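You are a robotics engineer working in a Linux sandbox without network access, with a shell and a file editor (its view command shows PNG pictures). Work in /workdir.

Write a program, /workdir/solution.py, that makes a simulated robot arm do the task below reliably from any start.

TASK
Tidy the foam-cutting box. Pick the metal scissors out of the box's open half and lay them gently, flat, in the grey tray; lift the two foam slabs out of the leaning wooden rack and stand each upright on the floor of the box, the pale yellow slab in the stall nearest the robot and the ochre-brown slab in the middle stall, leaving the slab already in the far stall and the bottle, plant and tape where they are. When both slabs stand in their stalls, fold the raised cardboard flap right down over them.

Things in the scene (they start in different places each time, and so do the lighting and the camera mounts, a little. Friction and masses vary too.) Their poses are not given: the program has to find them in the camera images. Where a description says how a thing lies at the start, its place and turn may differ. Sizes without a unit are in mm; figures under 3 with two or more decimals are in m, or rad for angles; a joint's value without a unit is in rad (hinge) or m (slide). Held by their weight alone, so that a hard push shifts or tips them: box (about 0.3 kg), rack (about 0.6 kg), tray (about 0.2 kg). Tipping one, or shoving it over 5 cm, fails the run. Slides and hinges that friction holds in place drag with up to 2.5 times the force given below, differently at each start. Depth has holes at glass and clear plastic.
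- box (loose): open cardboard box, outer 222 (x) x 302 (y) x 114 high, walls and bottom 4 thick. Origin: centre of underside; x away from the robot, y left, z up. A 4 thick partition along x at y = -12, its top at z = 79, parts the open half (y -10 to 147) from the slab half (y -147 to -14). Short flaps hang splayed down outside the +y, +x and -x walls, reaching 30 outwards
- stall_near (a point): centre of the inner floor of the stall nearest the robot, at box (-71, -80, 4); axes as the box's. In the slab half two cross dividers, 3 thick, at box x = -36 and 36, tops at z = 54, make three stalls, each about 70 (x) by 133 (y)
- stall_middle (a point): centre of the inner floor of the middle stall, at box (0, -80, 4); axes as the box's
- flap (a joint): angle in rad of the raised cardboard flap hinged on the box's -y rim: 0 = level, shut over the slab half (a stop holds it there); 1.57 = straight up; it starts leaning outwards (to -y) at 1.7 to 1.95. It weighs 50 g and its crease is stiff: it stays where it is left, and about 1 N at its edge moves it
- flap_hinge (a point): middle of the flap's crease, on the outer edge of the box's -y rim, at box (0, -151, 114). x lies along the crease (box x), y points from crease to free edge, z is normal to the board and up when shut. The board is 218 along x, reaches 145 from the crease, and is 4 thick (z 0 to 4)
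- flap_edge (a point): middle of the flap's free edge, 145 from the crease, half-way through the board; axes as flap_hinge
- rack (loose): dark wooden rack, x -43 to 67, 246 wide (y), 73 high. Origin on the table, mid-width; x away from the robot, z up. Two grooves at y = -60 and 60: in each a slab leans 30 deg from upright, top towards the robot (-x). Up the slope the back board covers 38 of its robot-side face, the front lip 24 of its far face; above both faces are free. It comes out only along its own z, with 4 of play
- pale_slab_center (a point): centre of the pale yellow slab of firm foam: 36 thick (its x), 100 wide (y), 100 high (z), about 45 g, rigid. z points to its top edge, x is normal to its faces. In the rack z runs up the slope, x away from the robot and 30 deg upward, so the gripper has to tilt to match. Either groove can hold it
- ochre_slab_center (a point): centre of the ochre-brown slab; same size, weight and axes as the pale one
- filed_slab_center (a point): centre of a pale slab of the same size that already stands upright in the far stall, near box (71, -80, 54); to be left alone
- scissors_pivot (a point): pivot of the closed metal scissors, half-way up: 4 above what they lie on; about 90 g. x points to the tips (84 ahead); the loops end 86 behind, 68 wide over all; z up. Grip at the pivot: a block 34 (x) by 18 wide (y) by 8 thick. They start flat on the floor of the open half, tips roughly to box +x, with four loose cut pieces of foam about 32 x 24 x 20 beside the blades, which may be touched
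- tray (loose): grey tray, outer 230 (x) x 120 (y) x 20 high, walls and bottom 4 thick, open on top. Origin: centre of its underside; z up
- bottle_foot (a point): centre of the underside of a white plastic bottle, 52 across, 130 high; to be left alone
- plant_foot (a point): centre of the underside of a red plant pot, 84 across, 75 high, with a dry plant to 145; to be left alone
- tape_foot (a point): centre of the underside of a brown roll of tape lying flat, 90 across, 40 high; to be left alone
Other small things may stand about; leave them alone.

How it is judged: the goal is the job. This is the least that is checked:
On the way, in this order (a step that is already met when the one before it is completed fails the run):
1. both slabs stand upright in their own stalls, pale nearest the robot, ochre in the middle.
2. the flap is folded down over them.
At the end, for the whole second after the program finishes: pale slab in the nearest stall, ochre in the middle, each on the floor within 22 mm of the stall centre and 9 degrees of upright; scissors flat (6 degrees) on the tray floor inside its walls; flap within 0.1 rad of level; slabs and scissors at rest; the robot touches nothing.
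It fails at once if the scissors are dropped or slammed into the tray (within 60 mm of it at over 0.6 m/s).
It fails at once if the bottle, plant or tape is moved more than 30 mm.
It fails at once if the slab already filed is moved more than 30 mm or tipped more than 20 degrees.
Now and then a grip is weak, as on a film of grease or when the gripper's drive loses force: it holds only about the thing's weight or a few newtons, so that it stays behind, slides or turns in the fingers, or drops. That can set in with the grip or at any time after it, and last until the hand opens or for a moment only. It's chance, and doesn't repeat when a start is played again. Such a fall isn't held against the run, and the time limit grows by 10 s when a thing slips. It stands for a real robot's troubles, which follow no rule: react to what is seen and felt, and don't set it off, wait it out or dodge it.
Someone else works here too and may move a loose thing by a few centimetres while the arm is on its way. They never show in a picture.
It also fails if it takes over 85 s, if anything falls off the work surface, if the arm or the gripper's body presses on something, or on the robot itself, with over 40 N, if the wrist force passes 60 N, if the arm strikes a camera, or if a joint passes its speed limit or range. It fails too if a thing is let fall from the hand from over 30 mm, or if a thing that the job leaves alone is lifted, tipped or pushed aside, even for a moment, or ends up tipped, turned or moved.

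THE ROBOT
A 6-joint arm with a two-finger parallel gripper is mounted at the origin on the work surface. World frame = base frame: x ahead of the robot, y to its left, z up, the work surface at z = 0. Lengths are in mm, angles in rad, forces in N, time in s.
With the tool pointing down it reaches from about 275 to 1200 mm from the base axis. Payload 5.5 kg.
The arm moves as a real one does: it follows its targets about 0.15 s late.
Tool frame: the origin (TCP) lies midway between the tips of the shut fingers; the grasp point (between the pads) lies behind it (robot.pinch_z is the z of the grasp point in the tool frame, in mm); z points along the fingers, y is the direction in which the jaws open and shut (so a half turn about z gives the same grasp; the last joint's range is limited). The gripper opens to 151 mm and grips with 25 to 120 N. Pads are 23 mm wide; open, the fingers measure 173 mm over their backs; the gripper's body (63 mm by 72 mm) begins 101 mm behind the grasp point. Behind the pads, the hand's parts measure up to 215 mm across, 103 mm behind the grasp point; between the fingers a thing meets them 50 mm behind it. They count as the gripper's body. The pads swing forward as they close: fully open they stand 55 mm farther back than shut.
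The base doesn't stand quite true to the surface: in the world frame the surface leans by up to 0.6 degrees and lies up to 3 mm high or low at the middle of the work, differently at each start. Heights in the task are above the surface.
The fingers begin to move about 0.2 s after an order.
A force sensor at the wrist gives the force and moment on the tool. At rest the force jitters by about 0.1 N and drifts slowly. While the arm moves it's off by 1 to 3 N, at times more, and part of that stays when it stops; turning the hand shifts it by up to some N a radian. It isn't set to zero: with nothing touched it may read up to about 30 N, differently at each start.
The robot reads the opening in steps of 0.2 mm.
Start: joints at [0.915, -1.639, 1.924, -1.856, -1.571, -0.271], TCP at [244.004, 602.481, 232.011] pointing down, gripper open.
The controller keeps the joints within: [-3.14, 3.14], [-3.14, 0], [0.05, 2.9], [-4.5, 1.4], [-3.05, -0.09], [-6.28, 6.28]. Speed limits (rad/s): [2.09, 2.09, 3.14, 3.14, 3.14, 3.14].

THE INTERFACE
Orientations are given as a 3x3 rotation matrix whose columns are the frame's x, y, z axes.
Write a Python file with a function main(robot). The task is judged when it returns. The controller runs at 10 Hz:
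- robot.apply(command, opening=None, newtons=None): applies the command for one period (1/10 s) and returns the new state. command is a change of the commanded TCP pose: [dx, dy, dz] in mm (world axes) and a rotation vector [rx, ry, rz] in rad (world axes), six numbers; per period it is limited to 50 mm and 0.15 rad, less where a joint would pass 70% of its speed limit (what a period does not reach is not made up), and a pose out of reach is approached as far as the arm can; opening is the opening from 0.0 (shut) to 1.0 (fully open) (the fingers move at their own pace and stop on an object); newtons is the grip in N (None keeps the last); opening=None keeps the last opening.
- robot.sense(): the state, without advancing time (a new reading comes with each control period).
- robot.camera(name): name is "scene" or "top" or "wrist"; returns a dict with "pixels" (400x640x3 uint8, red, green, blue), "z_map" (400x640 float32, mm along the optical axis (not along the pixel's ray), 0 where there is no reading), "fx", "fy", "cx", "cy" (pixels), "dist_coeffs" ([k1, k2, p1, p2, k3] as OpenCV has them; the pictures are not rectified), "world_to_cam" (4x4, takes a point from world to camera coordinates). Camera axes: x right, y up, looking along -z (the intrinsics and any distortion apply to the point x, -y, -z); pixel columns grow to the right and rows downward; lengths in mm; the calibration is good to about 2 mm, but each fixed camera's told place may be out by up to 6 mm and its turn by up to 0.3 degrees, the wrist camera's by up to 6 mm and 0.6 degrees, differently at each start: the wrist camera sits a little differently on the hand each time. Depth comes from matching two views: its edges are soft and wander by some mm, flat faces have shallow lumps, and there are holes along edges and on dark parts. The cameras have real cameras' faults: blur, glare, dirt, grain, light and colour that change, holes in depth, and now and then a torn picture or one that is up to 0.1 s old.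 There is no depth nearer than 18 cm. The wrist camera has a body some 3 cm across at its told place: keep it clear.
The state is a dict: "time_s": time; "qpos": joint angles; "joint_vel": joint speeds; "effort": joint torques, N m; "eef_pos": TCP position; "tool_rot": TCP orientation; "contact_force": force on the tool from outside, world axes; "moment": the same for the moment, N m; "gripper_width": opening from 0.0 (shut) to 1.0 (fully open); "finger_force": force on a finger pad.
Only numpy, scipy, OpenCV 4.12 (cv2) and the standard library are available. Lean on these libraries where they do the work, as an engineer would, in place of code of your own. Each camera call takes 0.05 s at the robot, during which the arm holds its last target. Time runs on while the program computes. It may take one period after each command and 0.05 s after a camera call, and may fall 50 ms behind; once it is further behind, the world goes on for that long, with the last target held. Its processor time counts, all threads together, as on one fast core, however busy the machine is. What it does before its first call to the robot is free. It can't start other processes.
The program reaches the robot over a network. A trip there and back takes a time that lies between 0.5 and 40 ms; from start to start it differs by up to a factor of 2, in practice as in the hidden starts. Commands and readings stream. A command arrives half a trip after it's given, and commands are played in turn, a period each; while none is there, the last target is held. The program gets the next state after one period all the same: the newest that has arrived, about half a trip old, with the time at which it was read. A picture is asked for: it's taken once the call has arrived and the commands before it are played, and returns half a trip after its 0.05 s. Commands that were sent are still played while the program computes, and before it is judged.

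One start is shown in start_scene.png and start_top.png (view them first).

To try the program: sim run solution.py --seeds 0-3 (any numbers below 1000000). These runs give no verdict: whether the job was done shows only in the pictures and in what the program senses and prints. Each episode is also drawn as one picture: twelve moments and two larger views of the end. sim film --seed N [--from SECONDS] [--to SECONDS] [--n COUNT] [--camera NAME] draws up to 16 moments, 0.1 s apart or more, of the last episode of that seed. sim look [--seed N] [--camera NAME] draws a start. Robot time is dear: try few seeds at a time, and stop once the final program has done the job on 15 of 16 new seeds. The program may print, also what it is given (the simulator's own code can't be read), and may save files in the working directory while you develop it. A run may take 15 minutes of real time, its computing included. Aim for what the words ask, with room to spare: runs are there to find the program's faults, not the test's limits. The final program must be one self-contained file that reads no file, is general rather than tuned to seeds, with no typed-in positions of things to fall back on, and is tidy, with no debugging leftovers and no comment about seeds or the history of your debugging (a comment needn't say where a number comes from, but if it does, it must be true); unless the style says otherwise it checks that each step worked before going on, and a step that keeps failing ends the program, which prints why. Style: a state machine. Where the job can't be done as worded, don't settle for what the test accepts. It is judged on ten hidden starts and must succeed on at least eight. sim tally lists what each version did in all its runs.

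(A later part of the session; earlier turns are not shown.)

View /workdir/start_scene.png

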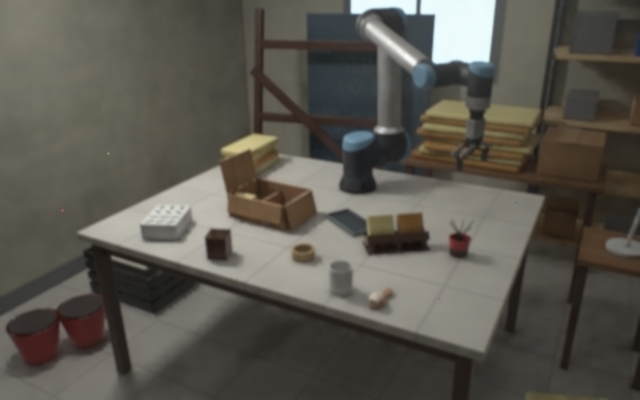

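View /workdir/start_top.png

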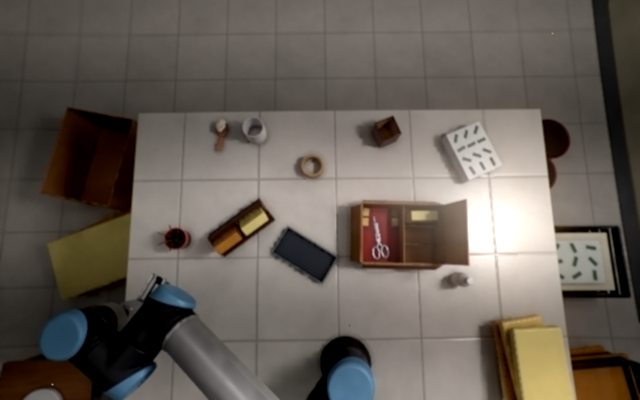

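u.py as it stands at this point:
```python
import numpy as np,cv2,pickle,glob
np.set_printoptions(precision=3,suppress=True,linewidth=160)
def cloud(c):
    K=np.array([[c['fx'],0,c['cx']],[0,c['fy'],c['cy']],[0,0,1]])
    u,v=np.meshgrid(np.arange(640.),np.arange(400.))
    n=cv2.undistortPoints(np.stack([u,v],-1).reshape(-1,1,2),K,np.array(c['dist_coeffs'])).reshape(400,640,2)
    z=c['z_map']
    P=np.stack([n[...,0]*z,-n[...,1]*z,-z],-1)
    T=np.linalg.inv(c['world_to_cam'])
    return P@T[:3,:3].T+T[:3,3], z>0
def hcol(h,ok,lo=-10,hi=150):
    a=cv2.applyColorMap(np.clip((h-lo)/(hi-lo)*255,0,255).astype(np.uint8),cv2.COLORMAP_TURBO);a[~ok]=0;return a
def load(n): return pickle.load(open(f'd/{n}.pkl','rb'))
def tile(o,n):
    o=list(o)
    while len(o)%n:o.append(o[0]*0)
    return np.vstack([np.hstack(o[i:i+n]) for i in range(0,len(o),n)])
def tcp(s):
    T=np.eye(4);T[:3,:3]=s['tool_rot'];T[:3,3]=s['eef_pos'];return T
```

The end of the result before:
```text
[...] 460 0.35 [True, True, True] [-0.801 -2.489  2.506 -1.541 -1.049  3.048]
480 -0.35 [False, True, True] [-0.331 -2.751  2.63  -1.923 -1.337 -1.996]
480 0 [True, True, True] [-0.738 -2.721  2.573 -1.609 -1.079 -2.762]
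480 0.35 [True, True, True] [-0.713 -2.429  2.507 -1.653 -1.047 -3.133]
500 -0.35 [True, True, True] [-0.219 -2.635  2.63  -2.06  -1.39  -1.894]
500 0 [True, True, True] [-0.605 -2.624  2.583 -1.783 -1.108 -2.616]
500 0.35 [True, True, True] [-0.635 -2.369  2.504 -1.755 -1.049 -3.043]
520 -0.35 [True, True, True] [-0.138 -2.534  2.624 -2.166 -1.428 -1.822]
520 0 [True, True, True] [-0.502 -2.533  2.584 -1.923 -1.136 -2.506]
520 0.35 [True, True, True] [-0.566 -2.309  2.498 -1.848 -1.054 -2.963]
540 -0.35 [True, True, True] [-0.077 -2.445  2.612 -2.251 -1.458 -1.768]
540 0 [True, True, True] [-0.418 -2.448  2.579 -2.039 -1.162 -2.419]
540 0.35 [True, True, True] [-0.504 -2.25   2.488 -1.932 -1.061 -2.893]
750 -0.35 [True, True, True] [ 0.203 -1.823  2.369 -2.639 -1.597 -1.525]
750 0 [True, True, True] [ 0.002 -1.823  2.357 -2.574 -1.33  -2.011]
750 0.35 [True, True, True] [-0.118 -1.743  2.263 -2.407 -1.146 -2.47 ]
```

```bash
cd /workdir; sim run solution.py --seeds 105 > f2.txt 2>&1 ; sim run solution.py --seeds 200-207 >> f2.txt 2>&1; grep -vE "^ +[0-9.]+ s  |printed:" f2.txt
```

```text
seed 105: ran (46.54 s, 0.13 s of it while the program computed)
  peaks (forces smoothed over 0.04 s; joint_speed as a share of its limit): {'wrist_N': 16.72, 'joint_speed': 0.59}; upsets: ['tray was moved 29 mm at 8.9 s']
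    Done: scissors in the tray, slabs in their stalls, flap shut.
seed 105 drawn, picture: /workdir/pics/film_54_105.png
1 run
seed 200: ran (47.14 s, 0.07 s of it while the program computed)
  peaks (forces smoothed over 0.04 s; joint_speed as a share of its limit): {'wrist_N': 15.9, 'joint_speed': 0.44}
    Done: scissors in the tray, slabs in their stalls, flap shut.
seed 201: ran (52.24 s, 0.22 s of it while the program computed)
  peaks (forces smoothed over 0.04 s; joint_speed as a share of its limit): {'wrist_N': 16.91, 'joint_speed': 0.58}
             the scissors slipped out
    Done: scissors in the tray, slabs in their stalls, flap shut.
seed 202: ran (47.27 s, 0.16 s of it while the program computed)
  peaks (forces smoothed over 0.04 s; joint_speed as a share of its limit): {'wrist_N': 15.55, 'joint_speed': 0.48}
    Done: scissors in the tray, slabs in their stalls, flap shut.
seed 203: ran (46.3 s, 0.09 s of it while the program computed)
  peaks (forces smoothed over 0.04 s; joint_speed as a share of its limit): {'wrist_N': 14.43, 'joint_speed': 0.44}; upsets: ['tray was moved 23 mm at 9.9 s']
    Done: scissors in the tray, slabs in their stalls, flap shut.
seed 204: ran (46.43 s, 0.07 s of it while the program computed)
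  peaks (forces smoothed over 0.04 s; joint_speed as a share of its limit): {'wrist_N': 12.44, 'joint_speed': 0.58}
    Done: scissors in the tray, slabs in their stalls, flap shut.
seed 205: ran (46.02 s, 0.25 s of it while the program computed)
  peaks (forces smoothed over 0.04 s; joint_speed as a share of its limit): {'wrist_N': 16.38, 'joint_speed': 0.46}; upsets: ['tray was moved 21 mm at 8.7 s']
    Done: scissors in the tray, slabs in their stalls, flap shut.
seed 206: ran (46.27 s, 0.22 s of it while the program computed)
  peaks (forces smoothed over 0.04 s; joint_speed as a share of its limit): {'wrist_N': 13.69, 'joint_speed': 0.57}; upsets: ['tray was moved 22 mm at 9.9 s']
    Done: scissors in the tray, slabs in their stalls, flap shut.
seed 207: ran (46.34 s, 0.15 s of it while the program computed)
  peaks (forces smoothed over 0.04 s; joint_speed as a share of its limit): {'wrist_N': 21.38, 'joint_speed': 0.5}; upsets: ['tray was moved 16 mm at 1.4 s']
    Done: scissors in the tray, slabs in their stalls, flap shut.
seed 200 drawn, picture: /workdir/pics/film_62_200.png
seed 201 drawn, picture: /workdir/pics/film_62_201.png
seed 202 drawn, picture: /workdir/pics/film_62_202.png
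seed 203 drawn, picture: /workdir/pics/film_62_203.png
seed 204 drawn, picture: /workdir/pics/film_62_204.png
seed 205 drawn, picture: /workdir/pics/film_62_205.png
seed 206 drawn, picture: /workdir/pics/film_62_206.png
seed 207 drawn, picture: /workdir/pics/film_62_207.png
8 run
```

```bash
cd /workdir; grep -E "^seed .*ran|upsets|locate_tray|lay_sc|slipped" f2.txt | cut -c1-200 | sed 's/peaks.*upsets/upsets/'; sim run solution.py --seeds 208-215 > f3.txt 2>&1; grep -E "^seed|peaks|locate_tray|lay_sc|^ {10,}[a-z]|Done|Stopped|Error|Warn" f3.txt | sed 's/(forces.*limit)//'
python3 -c "
from u import *
o=[]
for s in range(200,216):
    im=cv2.imread(sorted(glob.glob(f'pics/film_*_{s}.png'))[-1]);t=im[800:1060,730:1130].copy();cv2.putText(t,str(s),(5,20),0,.7,(0,255,255),2);o.append(cv2.resize(t,None,fx=1.2,fy=1.2))
cv2.imwrite('m.png',tile(o,4))"
```

View /workdir/m.png

```text
seed 105: ran (46.54 s, 0.13 s of it while the program computed)
  upsets: ['tray was moved 29 mm at 8.9 s']
      9.2 s  locate_tray (scissors)
     10.7 s  lay_scissors (scissors)
seed 200: ran (47.14 s, 0.07 s of it while the program computed)
      9.0 s  locate_tray (scissors)
     10.5 s  lay_scissors (scissors)
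seed 201: ran (52.24 s, 0.22 s of it while the program computed)
             the scissors slipped out
     13.9 s  locate_tray (scissors)
     15.4 s  lay_scissors (scissors)
seed 202: ran (47.27 s, 0.16 s of it while the program computed)
      8.5 s  locate_tray (scissors)
     10.0 s  lay_scissors (scissors)
seed 203: ran (46.3 s, 0.09 s of it while the program computed)
  upsets: ['tray was moved 23 mm at 9.9 s']
      9.0 s  locate_tray (scissors)
     10.5 s  lay_scissors (scissors)
seed 204: ran (46.43 s, 0.07 s of it while the program computed)
      9.4 s  locate_tray (scissors)
     10.9 s  lay_scissors (scissors)
seed 205: ran (46.02 s, 0.25 s of it while the program computed)
  upsets: ['tray was moved 21 mm at 8.7 s']
      9.1 s  locate_tray (scissors)
     10.7 s  lay_scissors (scissors)
seed 206: ran (46.27 s, 0.22 s of it while the program computed)
  upsets: ['tray was moved 22 mm at 9.9 s']
      9.0 s  locate_tray (scissors)
     10.5 s  lay_scissors (scissors)
seed 207: ran (46.34 s, 0.15 s of it while the program computed)
  upsets: ['tray was moved 16 mm at 1.4 s']
      8.8 s  locate_tray (scissors)
     10.3 s  lay_scissors (scissors)
seed 208: ran (46.43 s, 0.11 s of it while the program computed)
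  peaks : {'wrist_N': 17.09, 'joint_speed': 0.42}
      8.3 s  locate_tray (scissors)
      9.9 s  lay_scissors (scissors)
    Done: scissors in the tray, slabs in their stalls, flap shut.
seed 209: ran (47.95 s, 0.24 s of it while the program computed)
  peaks : {'wrist_N': 13.51, 'joint_speed': 0.45}
      9.0 s  locate_tray (scissors)
     10.5 s  lay_scissors (scissors)
    Done: scissors in the tray, slabs in their stalls, flap shut.
seed 210: ran (51.37 s, 0.3 s of it while the program computed)
  peaks : {'wrist_N': 16.25, 'joint_speed': 0.43}; upsets: ['tray was moved 23 mm at 8.2 s']
      8.5 s  locate_tray (scissors)
     10.0 s  lay_scissors (scissors)
             the grip on the slab was weak
    Done: scissors in the tray, slabs in their stalls, flap shut.
seed 211: ran (47.44 s, 0.28 s of it while the program computed)
  peaks : {'wrist_N': 14.01, 'joint_speed': 0.42}; upsets: ['tray was moved 22 mm at 8.8 s']
      9.0 s  locate_tray (scissors)
     10.6 s  lay_scissors (scissors)
    Done: scissors in the tray, slabs in their stalls, flap shut.
seed 212: ran (46.5 s, 0.14 s of it while the program computed)
  peaks : {'wrist_N': 17.48, 'joint_speed': 0.56}
      9.5 s  locate_tray (scissors)
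     11.1 s  lay_scissors (scissors)
    Done: scissors in the tray, slabs in their stalls, flap shut.
seed 213: ran (48.07 s, 0.15 s of it while the program computed)
  peaks : {'wrist_N': 14.91, 'joint_speed': 0.47}
      9.5 s  locate_tray (scissors)
     11.1 s  lay_scissors (scissors)
    Done: scissors in the tray, slabs in their stalls, flap shut.
seed 214: ran (46.82 s, 0.07 s of it while the program computed)
  peaks : {'wrist_N': 16.46, 'joint_speed': 0.49}; upsets: ['tray was moved 24 mm at 1.3 s']
      8.6 s  locate_tray (scissors)
     10.1 s  lay_scissors (scissors)
    Done: scissors in the tray, slabs in their stalls, flap shut.
seed 215: ran (45.03 s, 0.16 s of it while the program computed)
  peaks : {'wrist_N': 20.78, 'joint_speed': 0.38}; upsets: ['tray was moved 25 mm at 1.2 s']
      8.7 s  locate_tray (scissors)
     10.3 s  lay_scissors (scissors)
    Done: scissors in the tray, slabs in their stalls, flap shut.
seed 208 drawn, picture: /workdir/pics/film_70_208.png
seed 209 drawn, picture: /workdir/pics/film_70_209.png
seed 210 drawn, picture: /workdir/pics/film_70_210.png
seed 211 drawn, picture: /workdir/pics/film_70_211.png
seed 212 drawn, picture: /workdir/pics/film_70_212.png
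seed 213 drawn, picture: /workdir/pics/film_70_213.png
seed 214 drawn, picture: /workdir/pics/film_70_214.png
seed 215 drawn, picture: /workdir/pics/film_70_215.png
```

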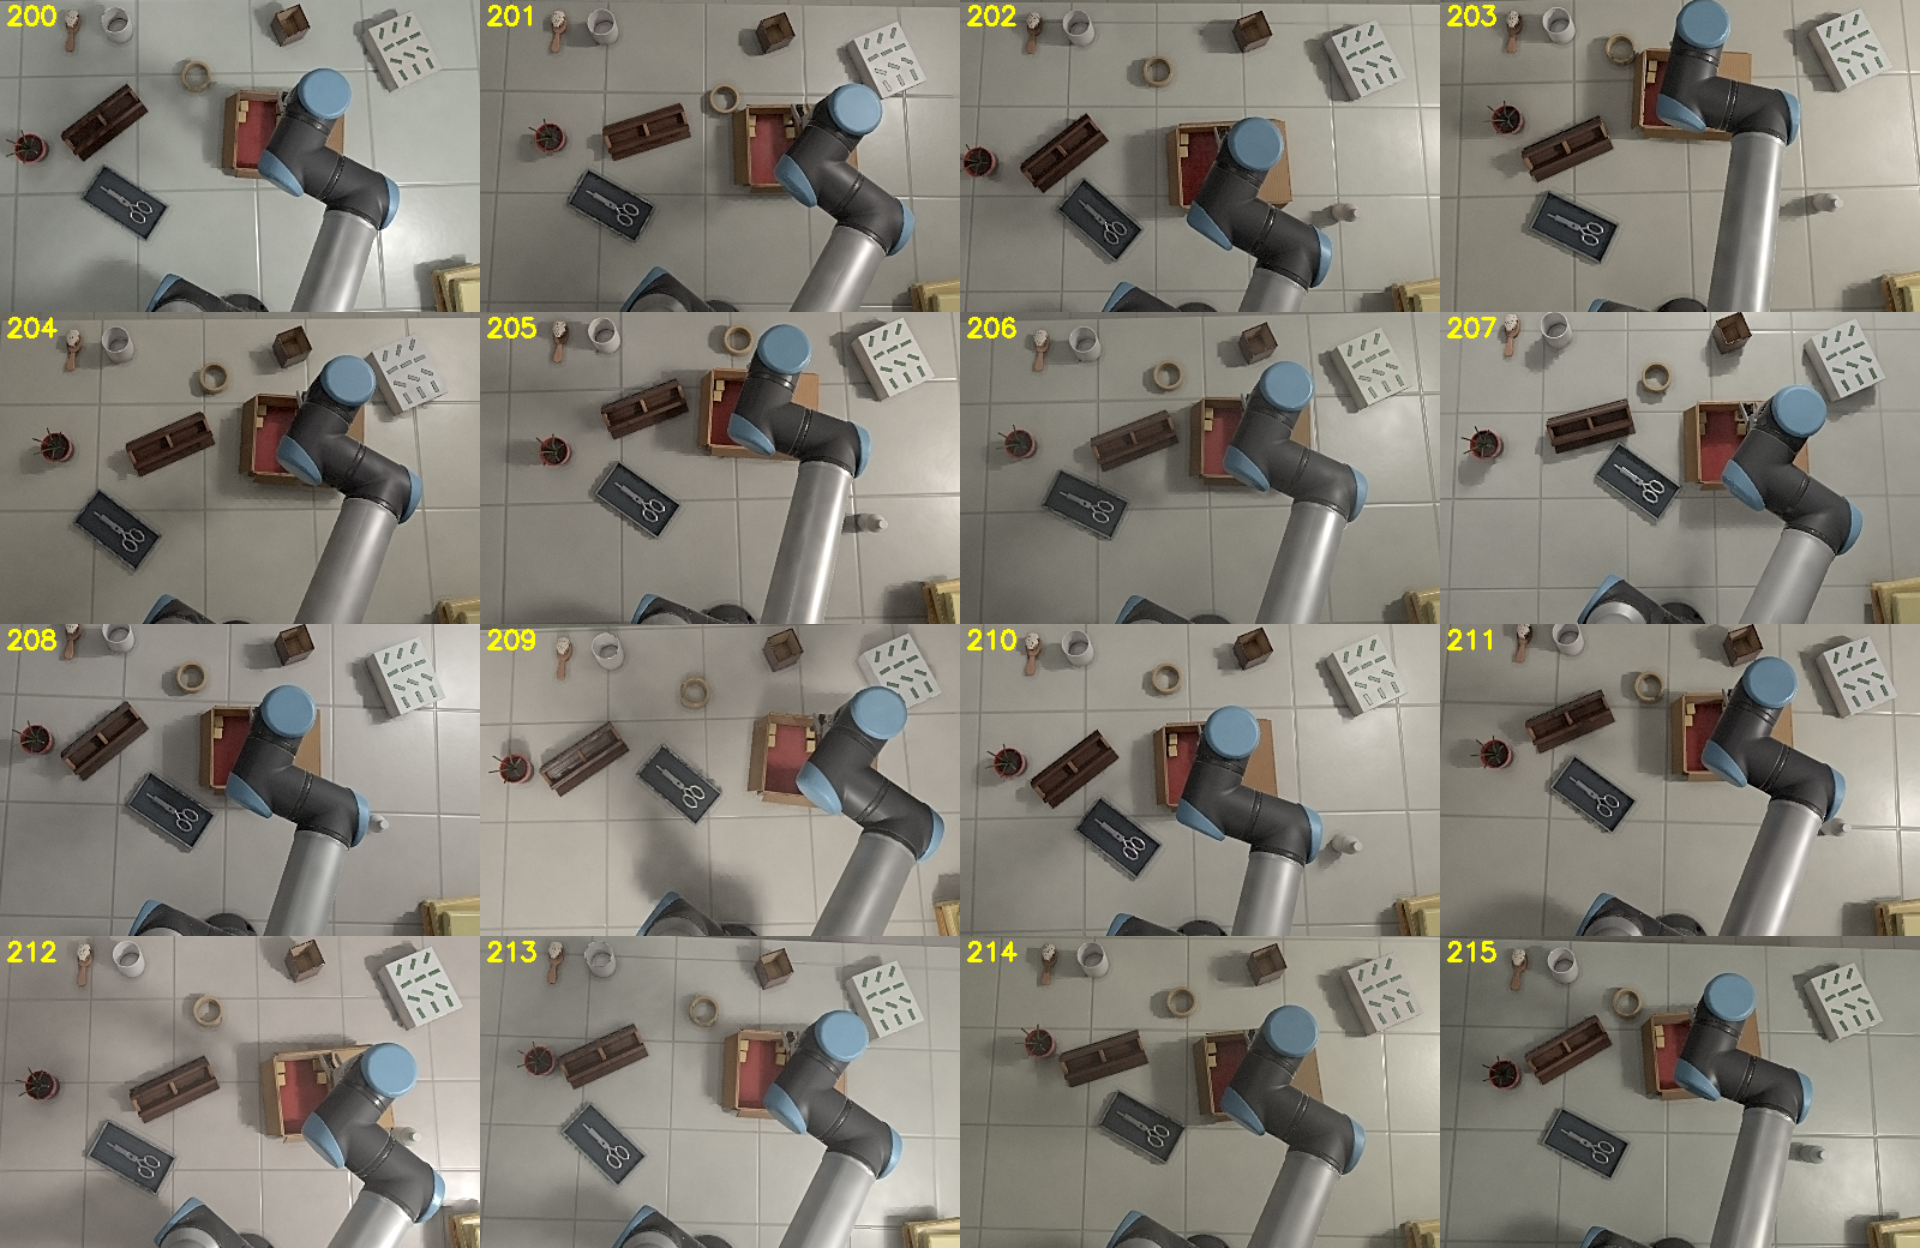

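```bash
cd /workdir; python3 - <<'E'
import re,subprocess,cv2,numpy as np,glob
from u import tile
T={}
for l in open('f2.txt').readlines()+open('f3.txt').readlines():
    m=re.match(r'seed (\d+): ran',l)
    if m: s=int(m[1])
    m=re.match(r' +([\d.]+) s  fold_flap',l)
    if m: T[s]=float(m[1])
o=[]
for s in range(200,216):
    r=subprocess.run(f'sim film --seed {s} --from {T[s]-.1:.1f} --to {T[s]:.1f} --n 1 --camera wrist',shell=True,capture_output=True,text=True).stdout
    im=cv2.imread(r.split()[-1]);a=cv2.resize(im,(300,int(300*im.shape[0]/im.shape[1]))) if im.shape[1]<700 else im[:225,:300]
    a=cv2.resize(a,(280,210));b=cv2.resize(cv2.imread(sorted(glob.glob(f'pics/film_*_{s}.png'))[-1])[675:,:600],(200,210))
    o.append(np.hstack([a,b]))
cv2.imwrite('m.png',tile(o,4))
E
sim tally | tail -15; grep -nE "DBG|seed|open\(" solution.py
```

View /workdir/m.png

```text
version 1, p0.py: 1 runs, on seeds 1; peak wrist force 3 N, highest fall 0 mm, largest shift of a thing to be left alone 0 mm
version 2, p1.py: 16 runs, on seeds 0-15; peak wrist force 0 N, highest fall 0 mm, largest shift of a thing to be left alone 0 mm
version 3, run_v.py: 4 runs, on seeds 8-11; peak wrist force 2 N, highest fall 0 mm, largest shift of a thing to be left alone 0 mm
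version 4, run_a.py: 4 runs, on seeds 0-3; peak wrist force 32 N, highest fall 0 mm, largest shift of a thing to be left alone 1 mm
version 5, run_a.py: 4 runs, on seeds 0-3; peak wrist force 15 N, highest fall 0 mm, largest shift of a thing to be left alone 1 mm
version 6, run_b.py: 4 runs, on seeds 4-7; peak wrist force 19 N, highest fall 0 mm, largest shift of a thing to be left alone 2 mm
version 7, run_c.py: 4 runs, on seeds 8-11; peak wrist force 18 N, highest fall 147 mm, largest shift of a thing to be left alone 3 mm
version 8, run_d.py: 4 runs, on seeds 11-14; peak wrist force 25 N, highest fall 117 mm, largest shift of a thing to be left alone 2 mm
version 9, run_d.py: 4 runs, on seeds 12-15; peak wrist force 19 N, highest fall 132 mm, largest shift of a thing to be left alone 3 mm
version 10, solution.py: 8 runs, on seeds 100-107; peak wrist force 22 N, highest fall 0 mm, largest shift of a thing to be left alone 3 mm
version 11, solution.py as it stands: 17 runs, on seeds 105,200-215; peak wrist force 21 N, highest fall 0 mm, largest shift of a thing to be left alone 5 mm
563:        seed = np.unravel_index(np.argmax(flatness * free), free.shape)
564:        if flatness[seed] * free[seed] < 0.9:
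566:        centre, normal = soft[seed], normals[seed]
569:            on_plane[seed] = True
571:            patch = labels == labels[seed]
```

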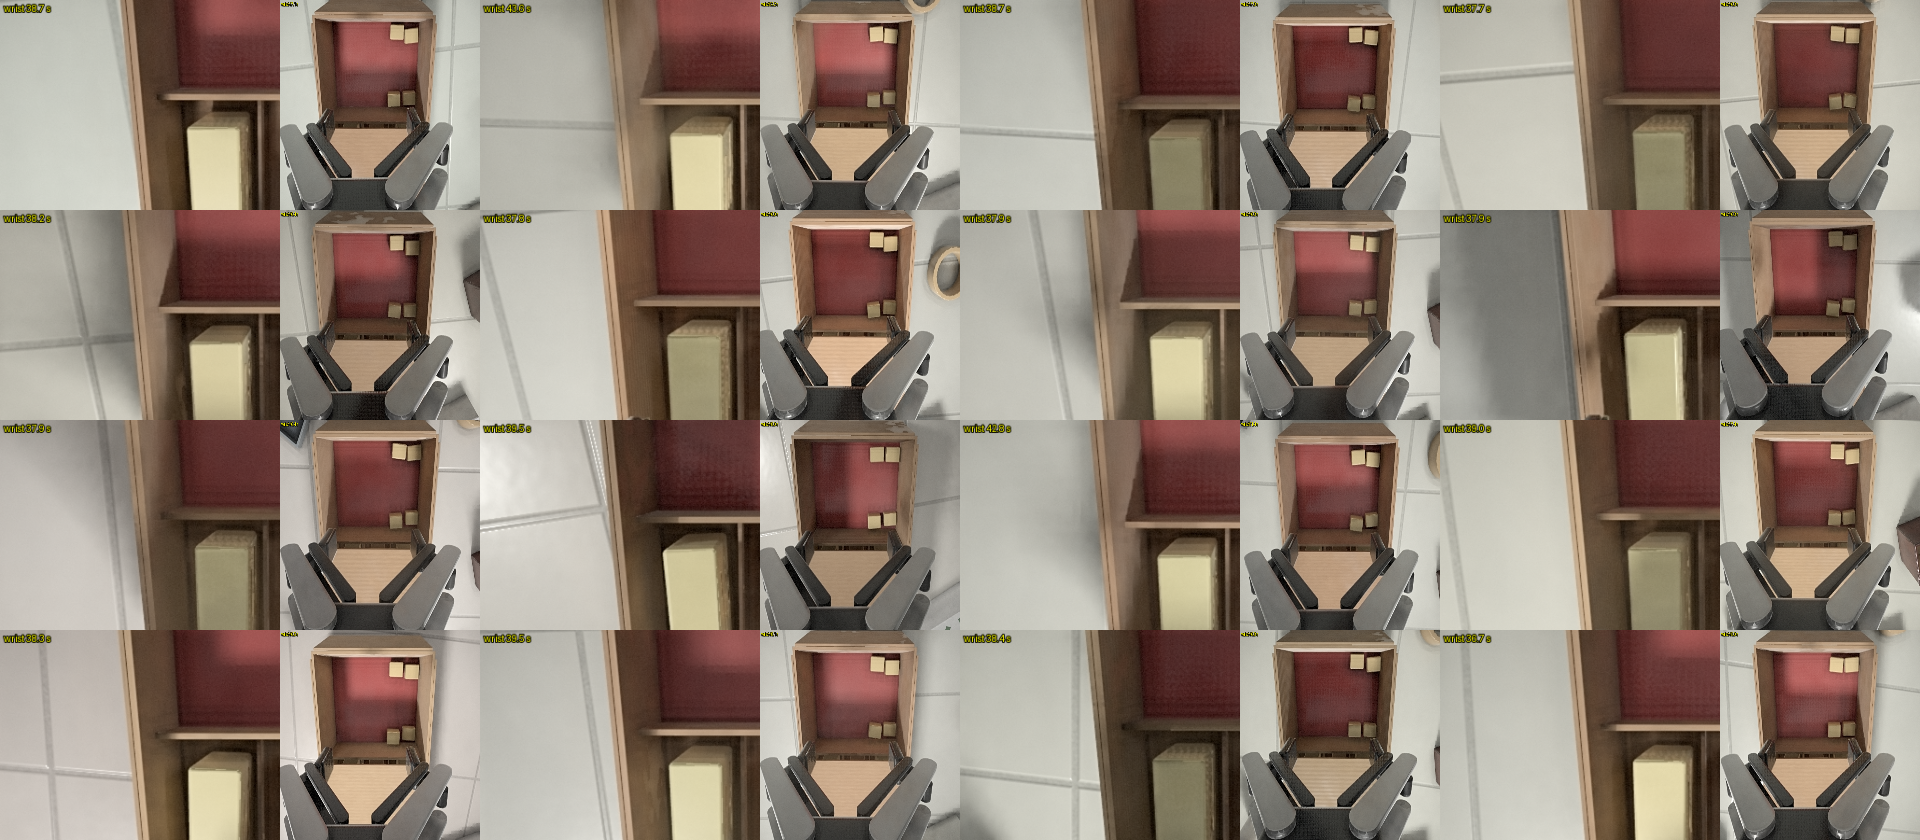

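```bash
cd /workdir; cat > t8.py <<'E'
import re,subprocess,cv2,numpy as np,glob,pickle
from u import tile
T={};E={}
for l in open('f2.txt').readlines()+open('f3.txt').readlines():
    m=re.match(r'seed (\d+): ran \(([\d.]+)',l)
    if m: s=int(m[1]);E[s]=float(m[2])
    m=re.match(r' +([\d.]+) s  fold_flap',l)
    if m: T[s]=float(m[1])
def fr(s,t):
    r=subprocess.run(f'sim film --seed {s} --from {t:.1f} --to {t+.1:.1f} --n 1 --camera scene',shell=True,capture_output=True,text=True).stdout
    return cv2.imread(r.split()[-1])
o=[]
for s in [105,*range(200,216)]:
    a,b,c=fr(s,0.1),fr(s,T[s]-.2),fr(s,E[s]-.4)
    if not o: print(a.shape)
    d=lambda x,y:np.clip(128+2*(x.astype(int)-y),0,255).astype(np.uint8)[150:290,150:370]
    o.append(cv2.resize(np.hstack([d(a,b),d(b,c)]),None,fx=1.45,fy=1.45));cv2.putText(o[-1],str(s),(5,20),0,.7,(0,255,255),2)
cv2.imwrite('m.png',tile(o,3))
E
python3 t8.py
```

View /workdir/m.png

```text
(450, 1200, 3)
```

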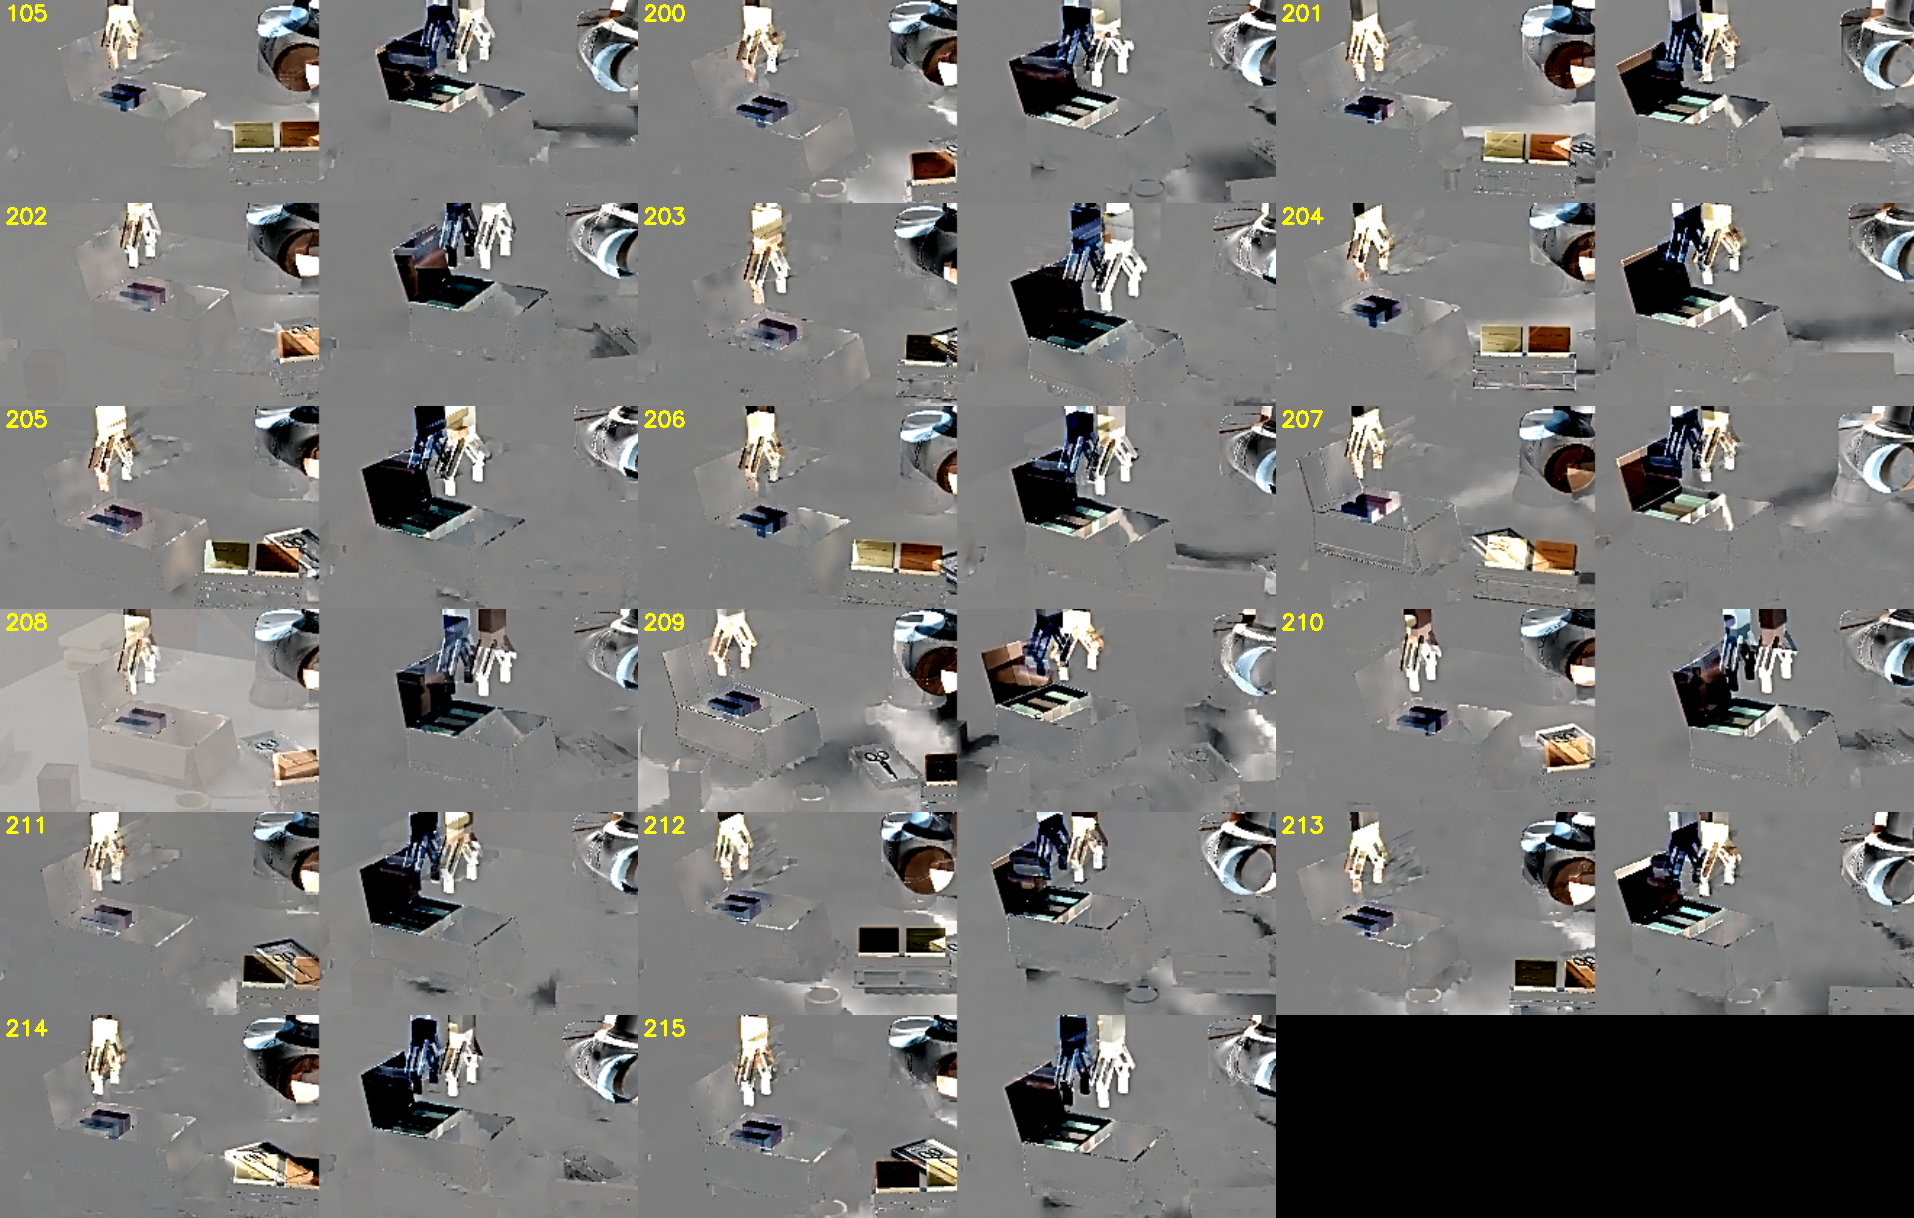

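```bash
cd /workdir; cat > t9.py <<'E'
import subprocess,cv2,numpy as np
from u import tile
def fr(s,t):
    r=subprocess.run(f'sim film --seed {s} --from {t:.1f} --to {t+.1:.1f} --n 1 --camera scene',shell=True,capture_output=True,text=True).stdout
    return cv2.imread(r.split()[-1])
o=[]
for s in (207,209):
    F=[fr(s,t) for t in (0.1,5.2,12,29,37.5)]
    o+=[cv2.resize(np.clip(128+2*(x.astype(int)-y),0,255).astype(np.uint8)[150:290,150:370],None,fx=2.1,fy=2.1) for x,y in zip(F,F[1:])]
cv2.imwrite('m.png',tile(o,4))
E
python3 t9.py
```

View /workdir/m.png

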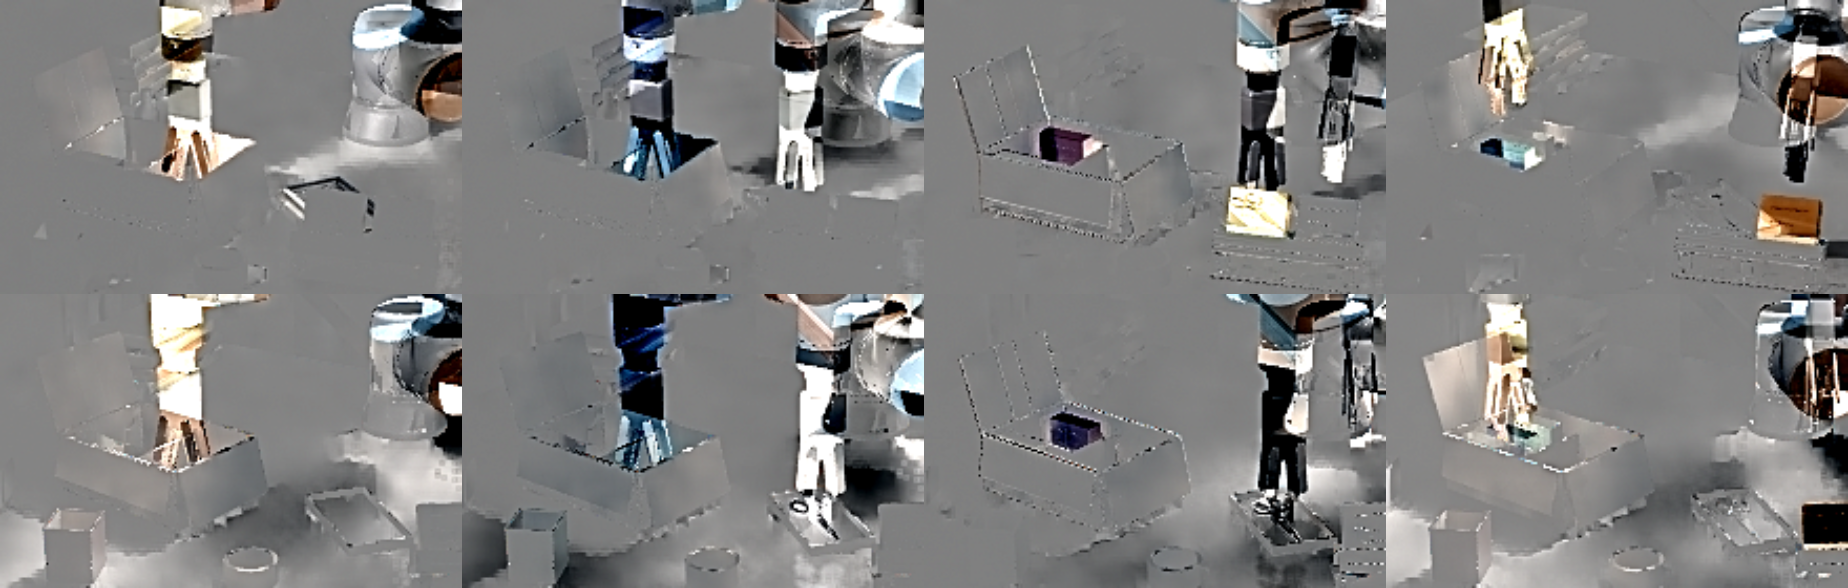

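```bash
cd /workdir; python3 -c "
from u import *
for n in ('b_4','b_5','b_6','b_7','c_8','c_10','d_13','d_14','d_15'):
  st=load(n)[1];k=[i for i in range(1,len(st)) if st[i][2] and abs(st[i][2]*151-50)<.1 and not st[i-1][2]][0]
  f0=st[k-14][0]['contact_force'];print(n,[(round(st[i][0]['gripper_width']*151),round(float((st[i][0]['contact_force']-f0)[0]),1)) for i in range(k-6,k+7,1)])
"; python3 -c "import ast;ast.parse(open('solution.py').read())"; sim tally | tail -1
```

```text
b_4 [(35, 0.6), (35, 0.1), (35, 0.3), (35, 0.1), (35, -0.8), (35, -1.2), (35, 0.0), (35, 0.5), (48, 0.1), (50, 0.2), (50, 0.3), (50, 0.3), (50, 0.4)]
b_5 [(35, 1.2), (35, 1.0), (35, 1.1), (35, 1.3), (35, -1.1), (35, -3.8), (35, -0.4), (35, 0.5), (48, 4.2), (50, 2.6), (50, 1.8), (50, 1.2), (50, 1.3)]
b_6 [(35, -0.1), (35, -0.3), (35, -0.2), (35, -0.2), (35, -0.4), (35, -1.0), (35, 0.0), (35, 0.1), (48, 2.3), (50, 0.8), (50, 0.3), (50, 0.2), (50, -1.0)]
b_7 [(35, -0.3), (35, -0.1), (35, -0.2), (35, -0.2), (35, -1.3), (35, -2.1), (35, -0.4), (35, -0.1), (48, 0.2), (50, 1.3), (50, 0.5), (50, 0.1), (50, -0.0)]
c_8 [(35, -0.1), (35, -0.1), (35, -0.1), (35, -0.1), (35, -1.2), (35, -1.5), (35, -0.3), (35, 0.0), (48, 3.0), (50, 0.8), (50, -0.4), (50, -0.4), (50, 0.2)]
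c_10 [(35, -0.5), (35, -0.3), (35, -0.5), (35, -0.1), (35, -1.1), (35, -1.9), (35, -0.4), (35, -0.1), (48, -0.5), (50, 0.1), (50, -0.6), (50, -0.5), (50, -0.8)]
d_13 [(35, -0.6), (35, -0.6), (35, -0.6), (35, -0.3), (35, -3.3), (35, -3.9), (35, 0.1), (35, 0.0), (48, -0.2), (50, 0.9), (50, 0.1), (50, -0.5), (50, -0.4)]
d_14 [(35, 0.0), (35, 0.2), (35, 0.1), (35, 0.1), (35, -1.7), (35, -0.4), (35, 0.4), (35, 0.3), (48, 0.0), (50, 0.1), (50, -0.1), (50, 0.3), (50, -0.5)]
d_15 [(35, 0.2), (35, 0.1), (35, 0.4), (35, 0.0), (35, -0.6), (35, -0.9), (35, 0.7), (35, 0.7), (48, 0.5), (50, 0.6), (50, 0.6), (50, 0.4), (50, -0.2)]
version 11, solution.py as it stands: 17 runs, on seeds 105,200-215; peak wrist force 21 N, highest fall 0 mm, largest shift of a thing to be left alone 5 mm
```

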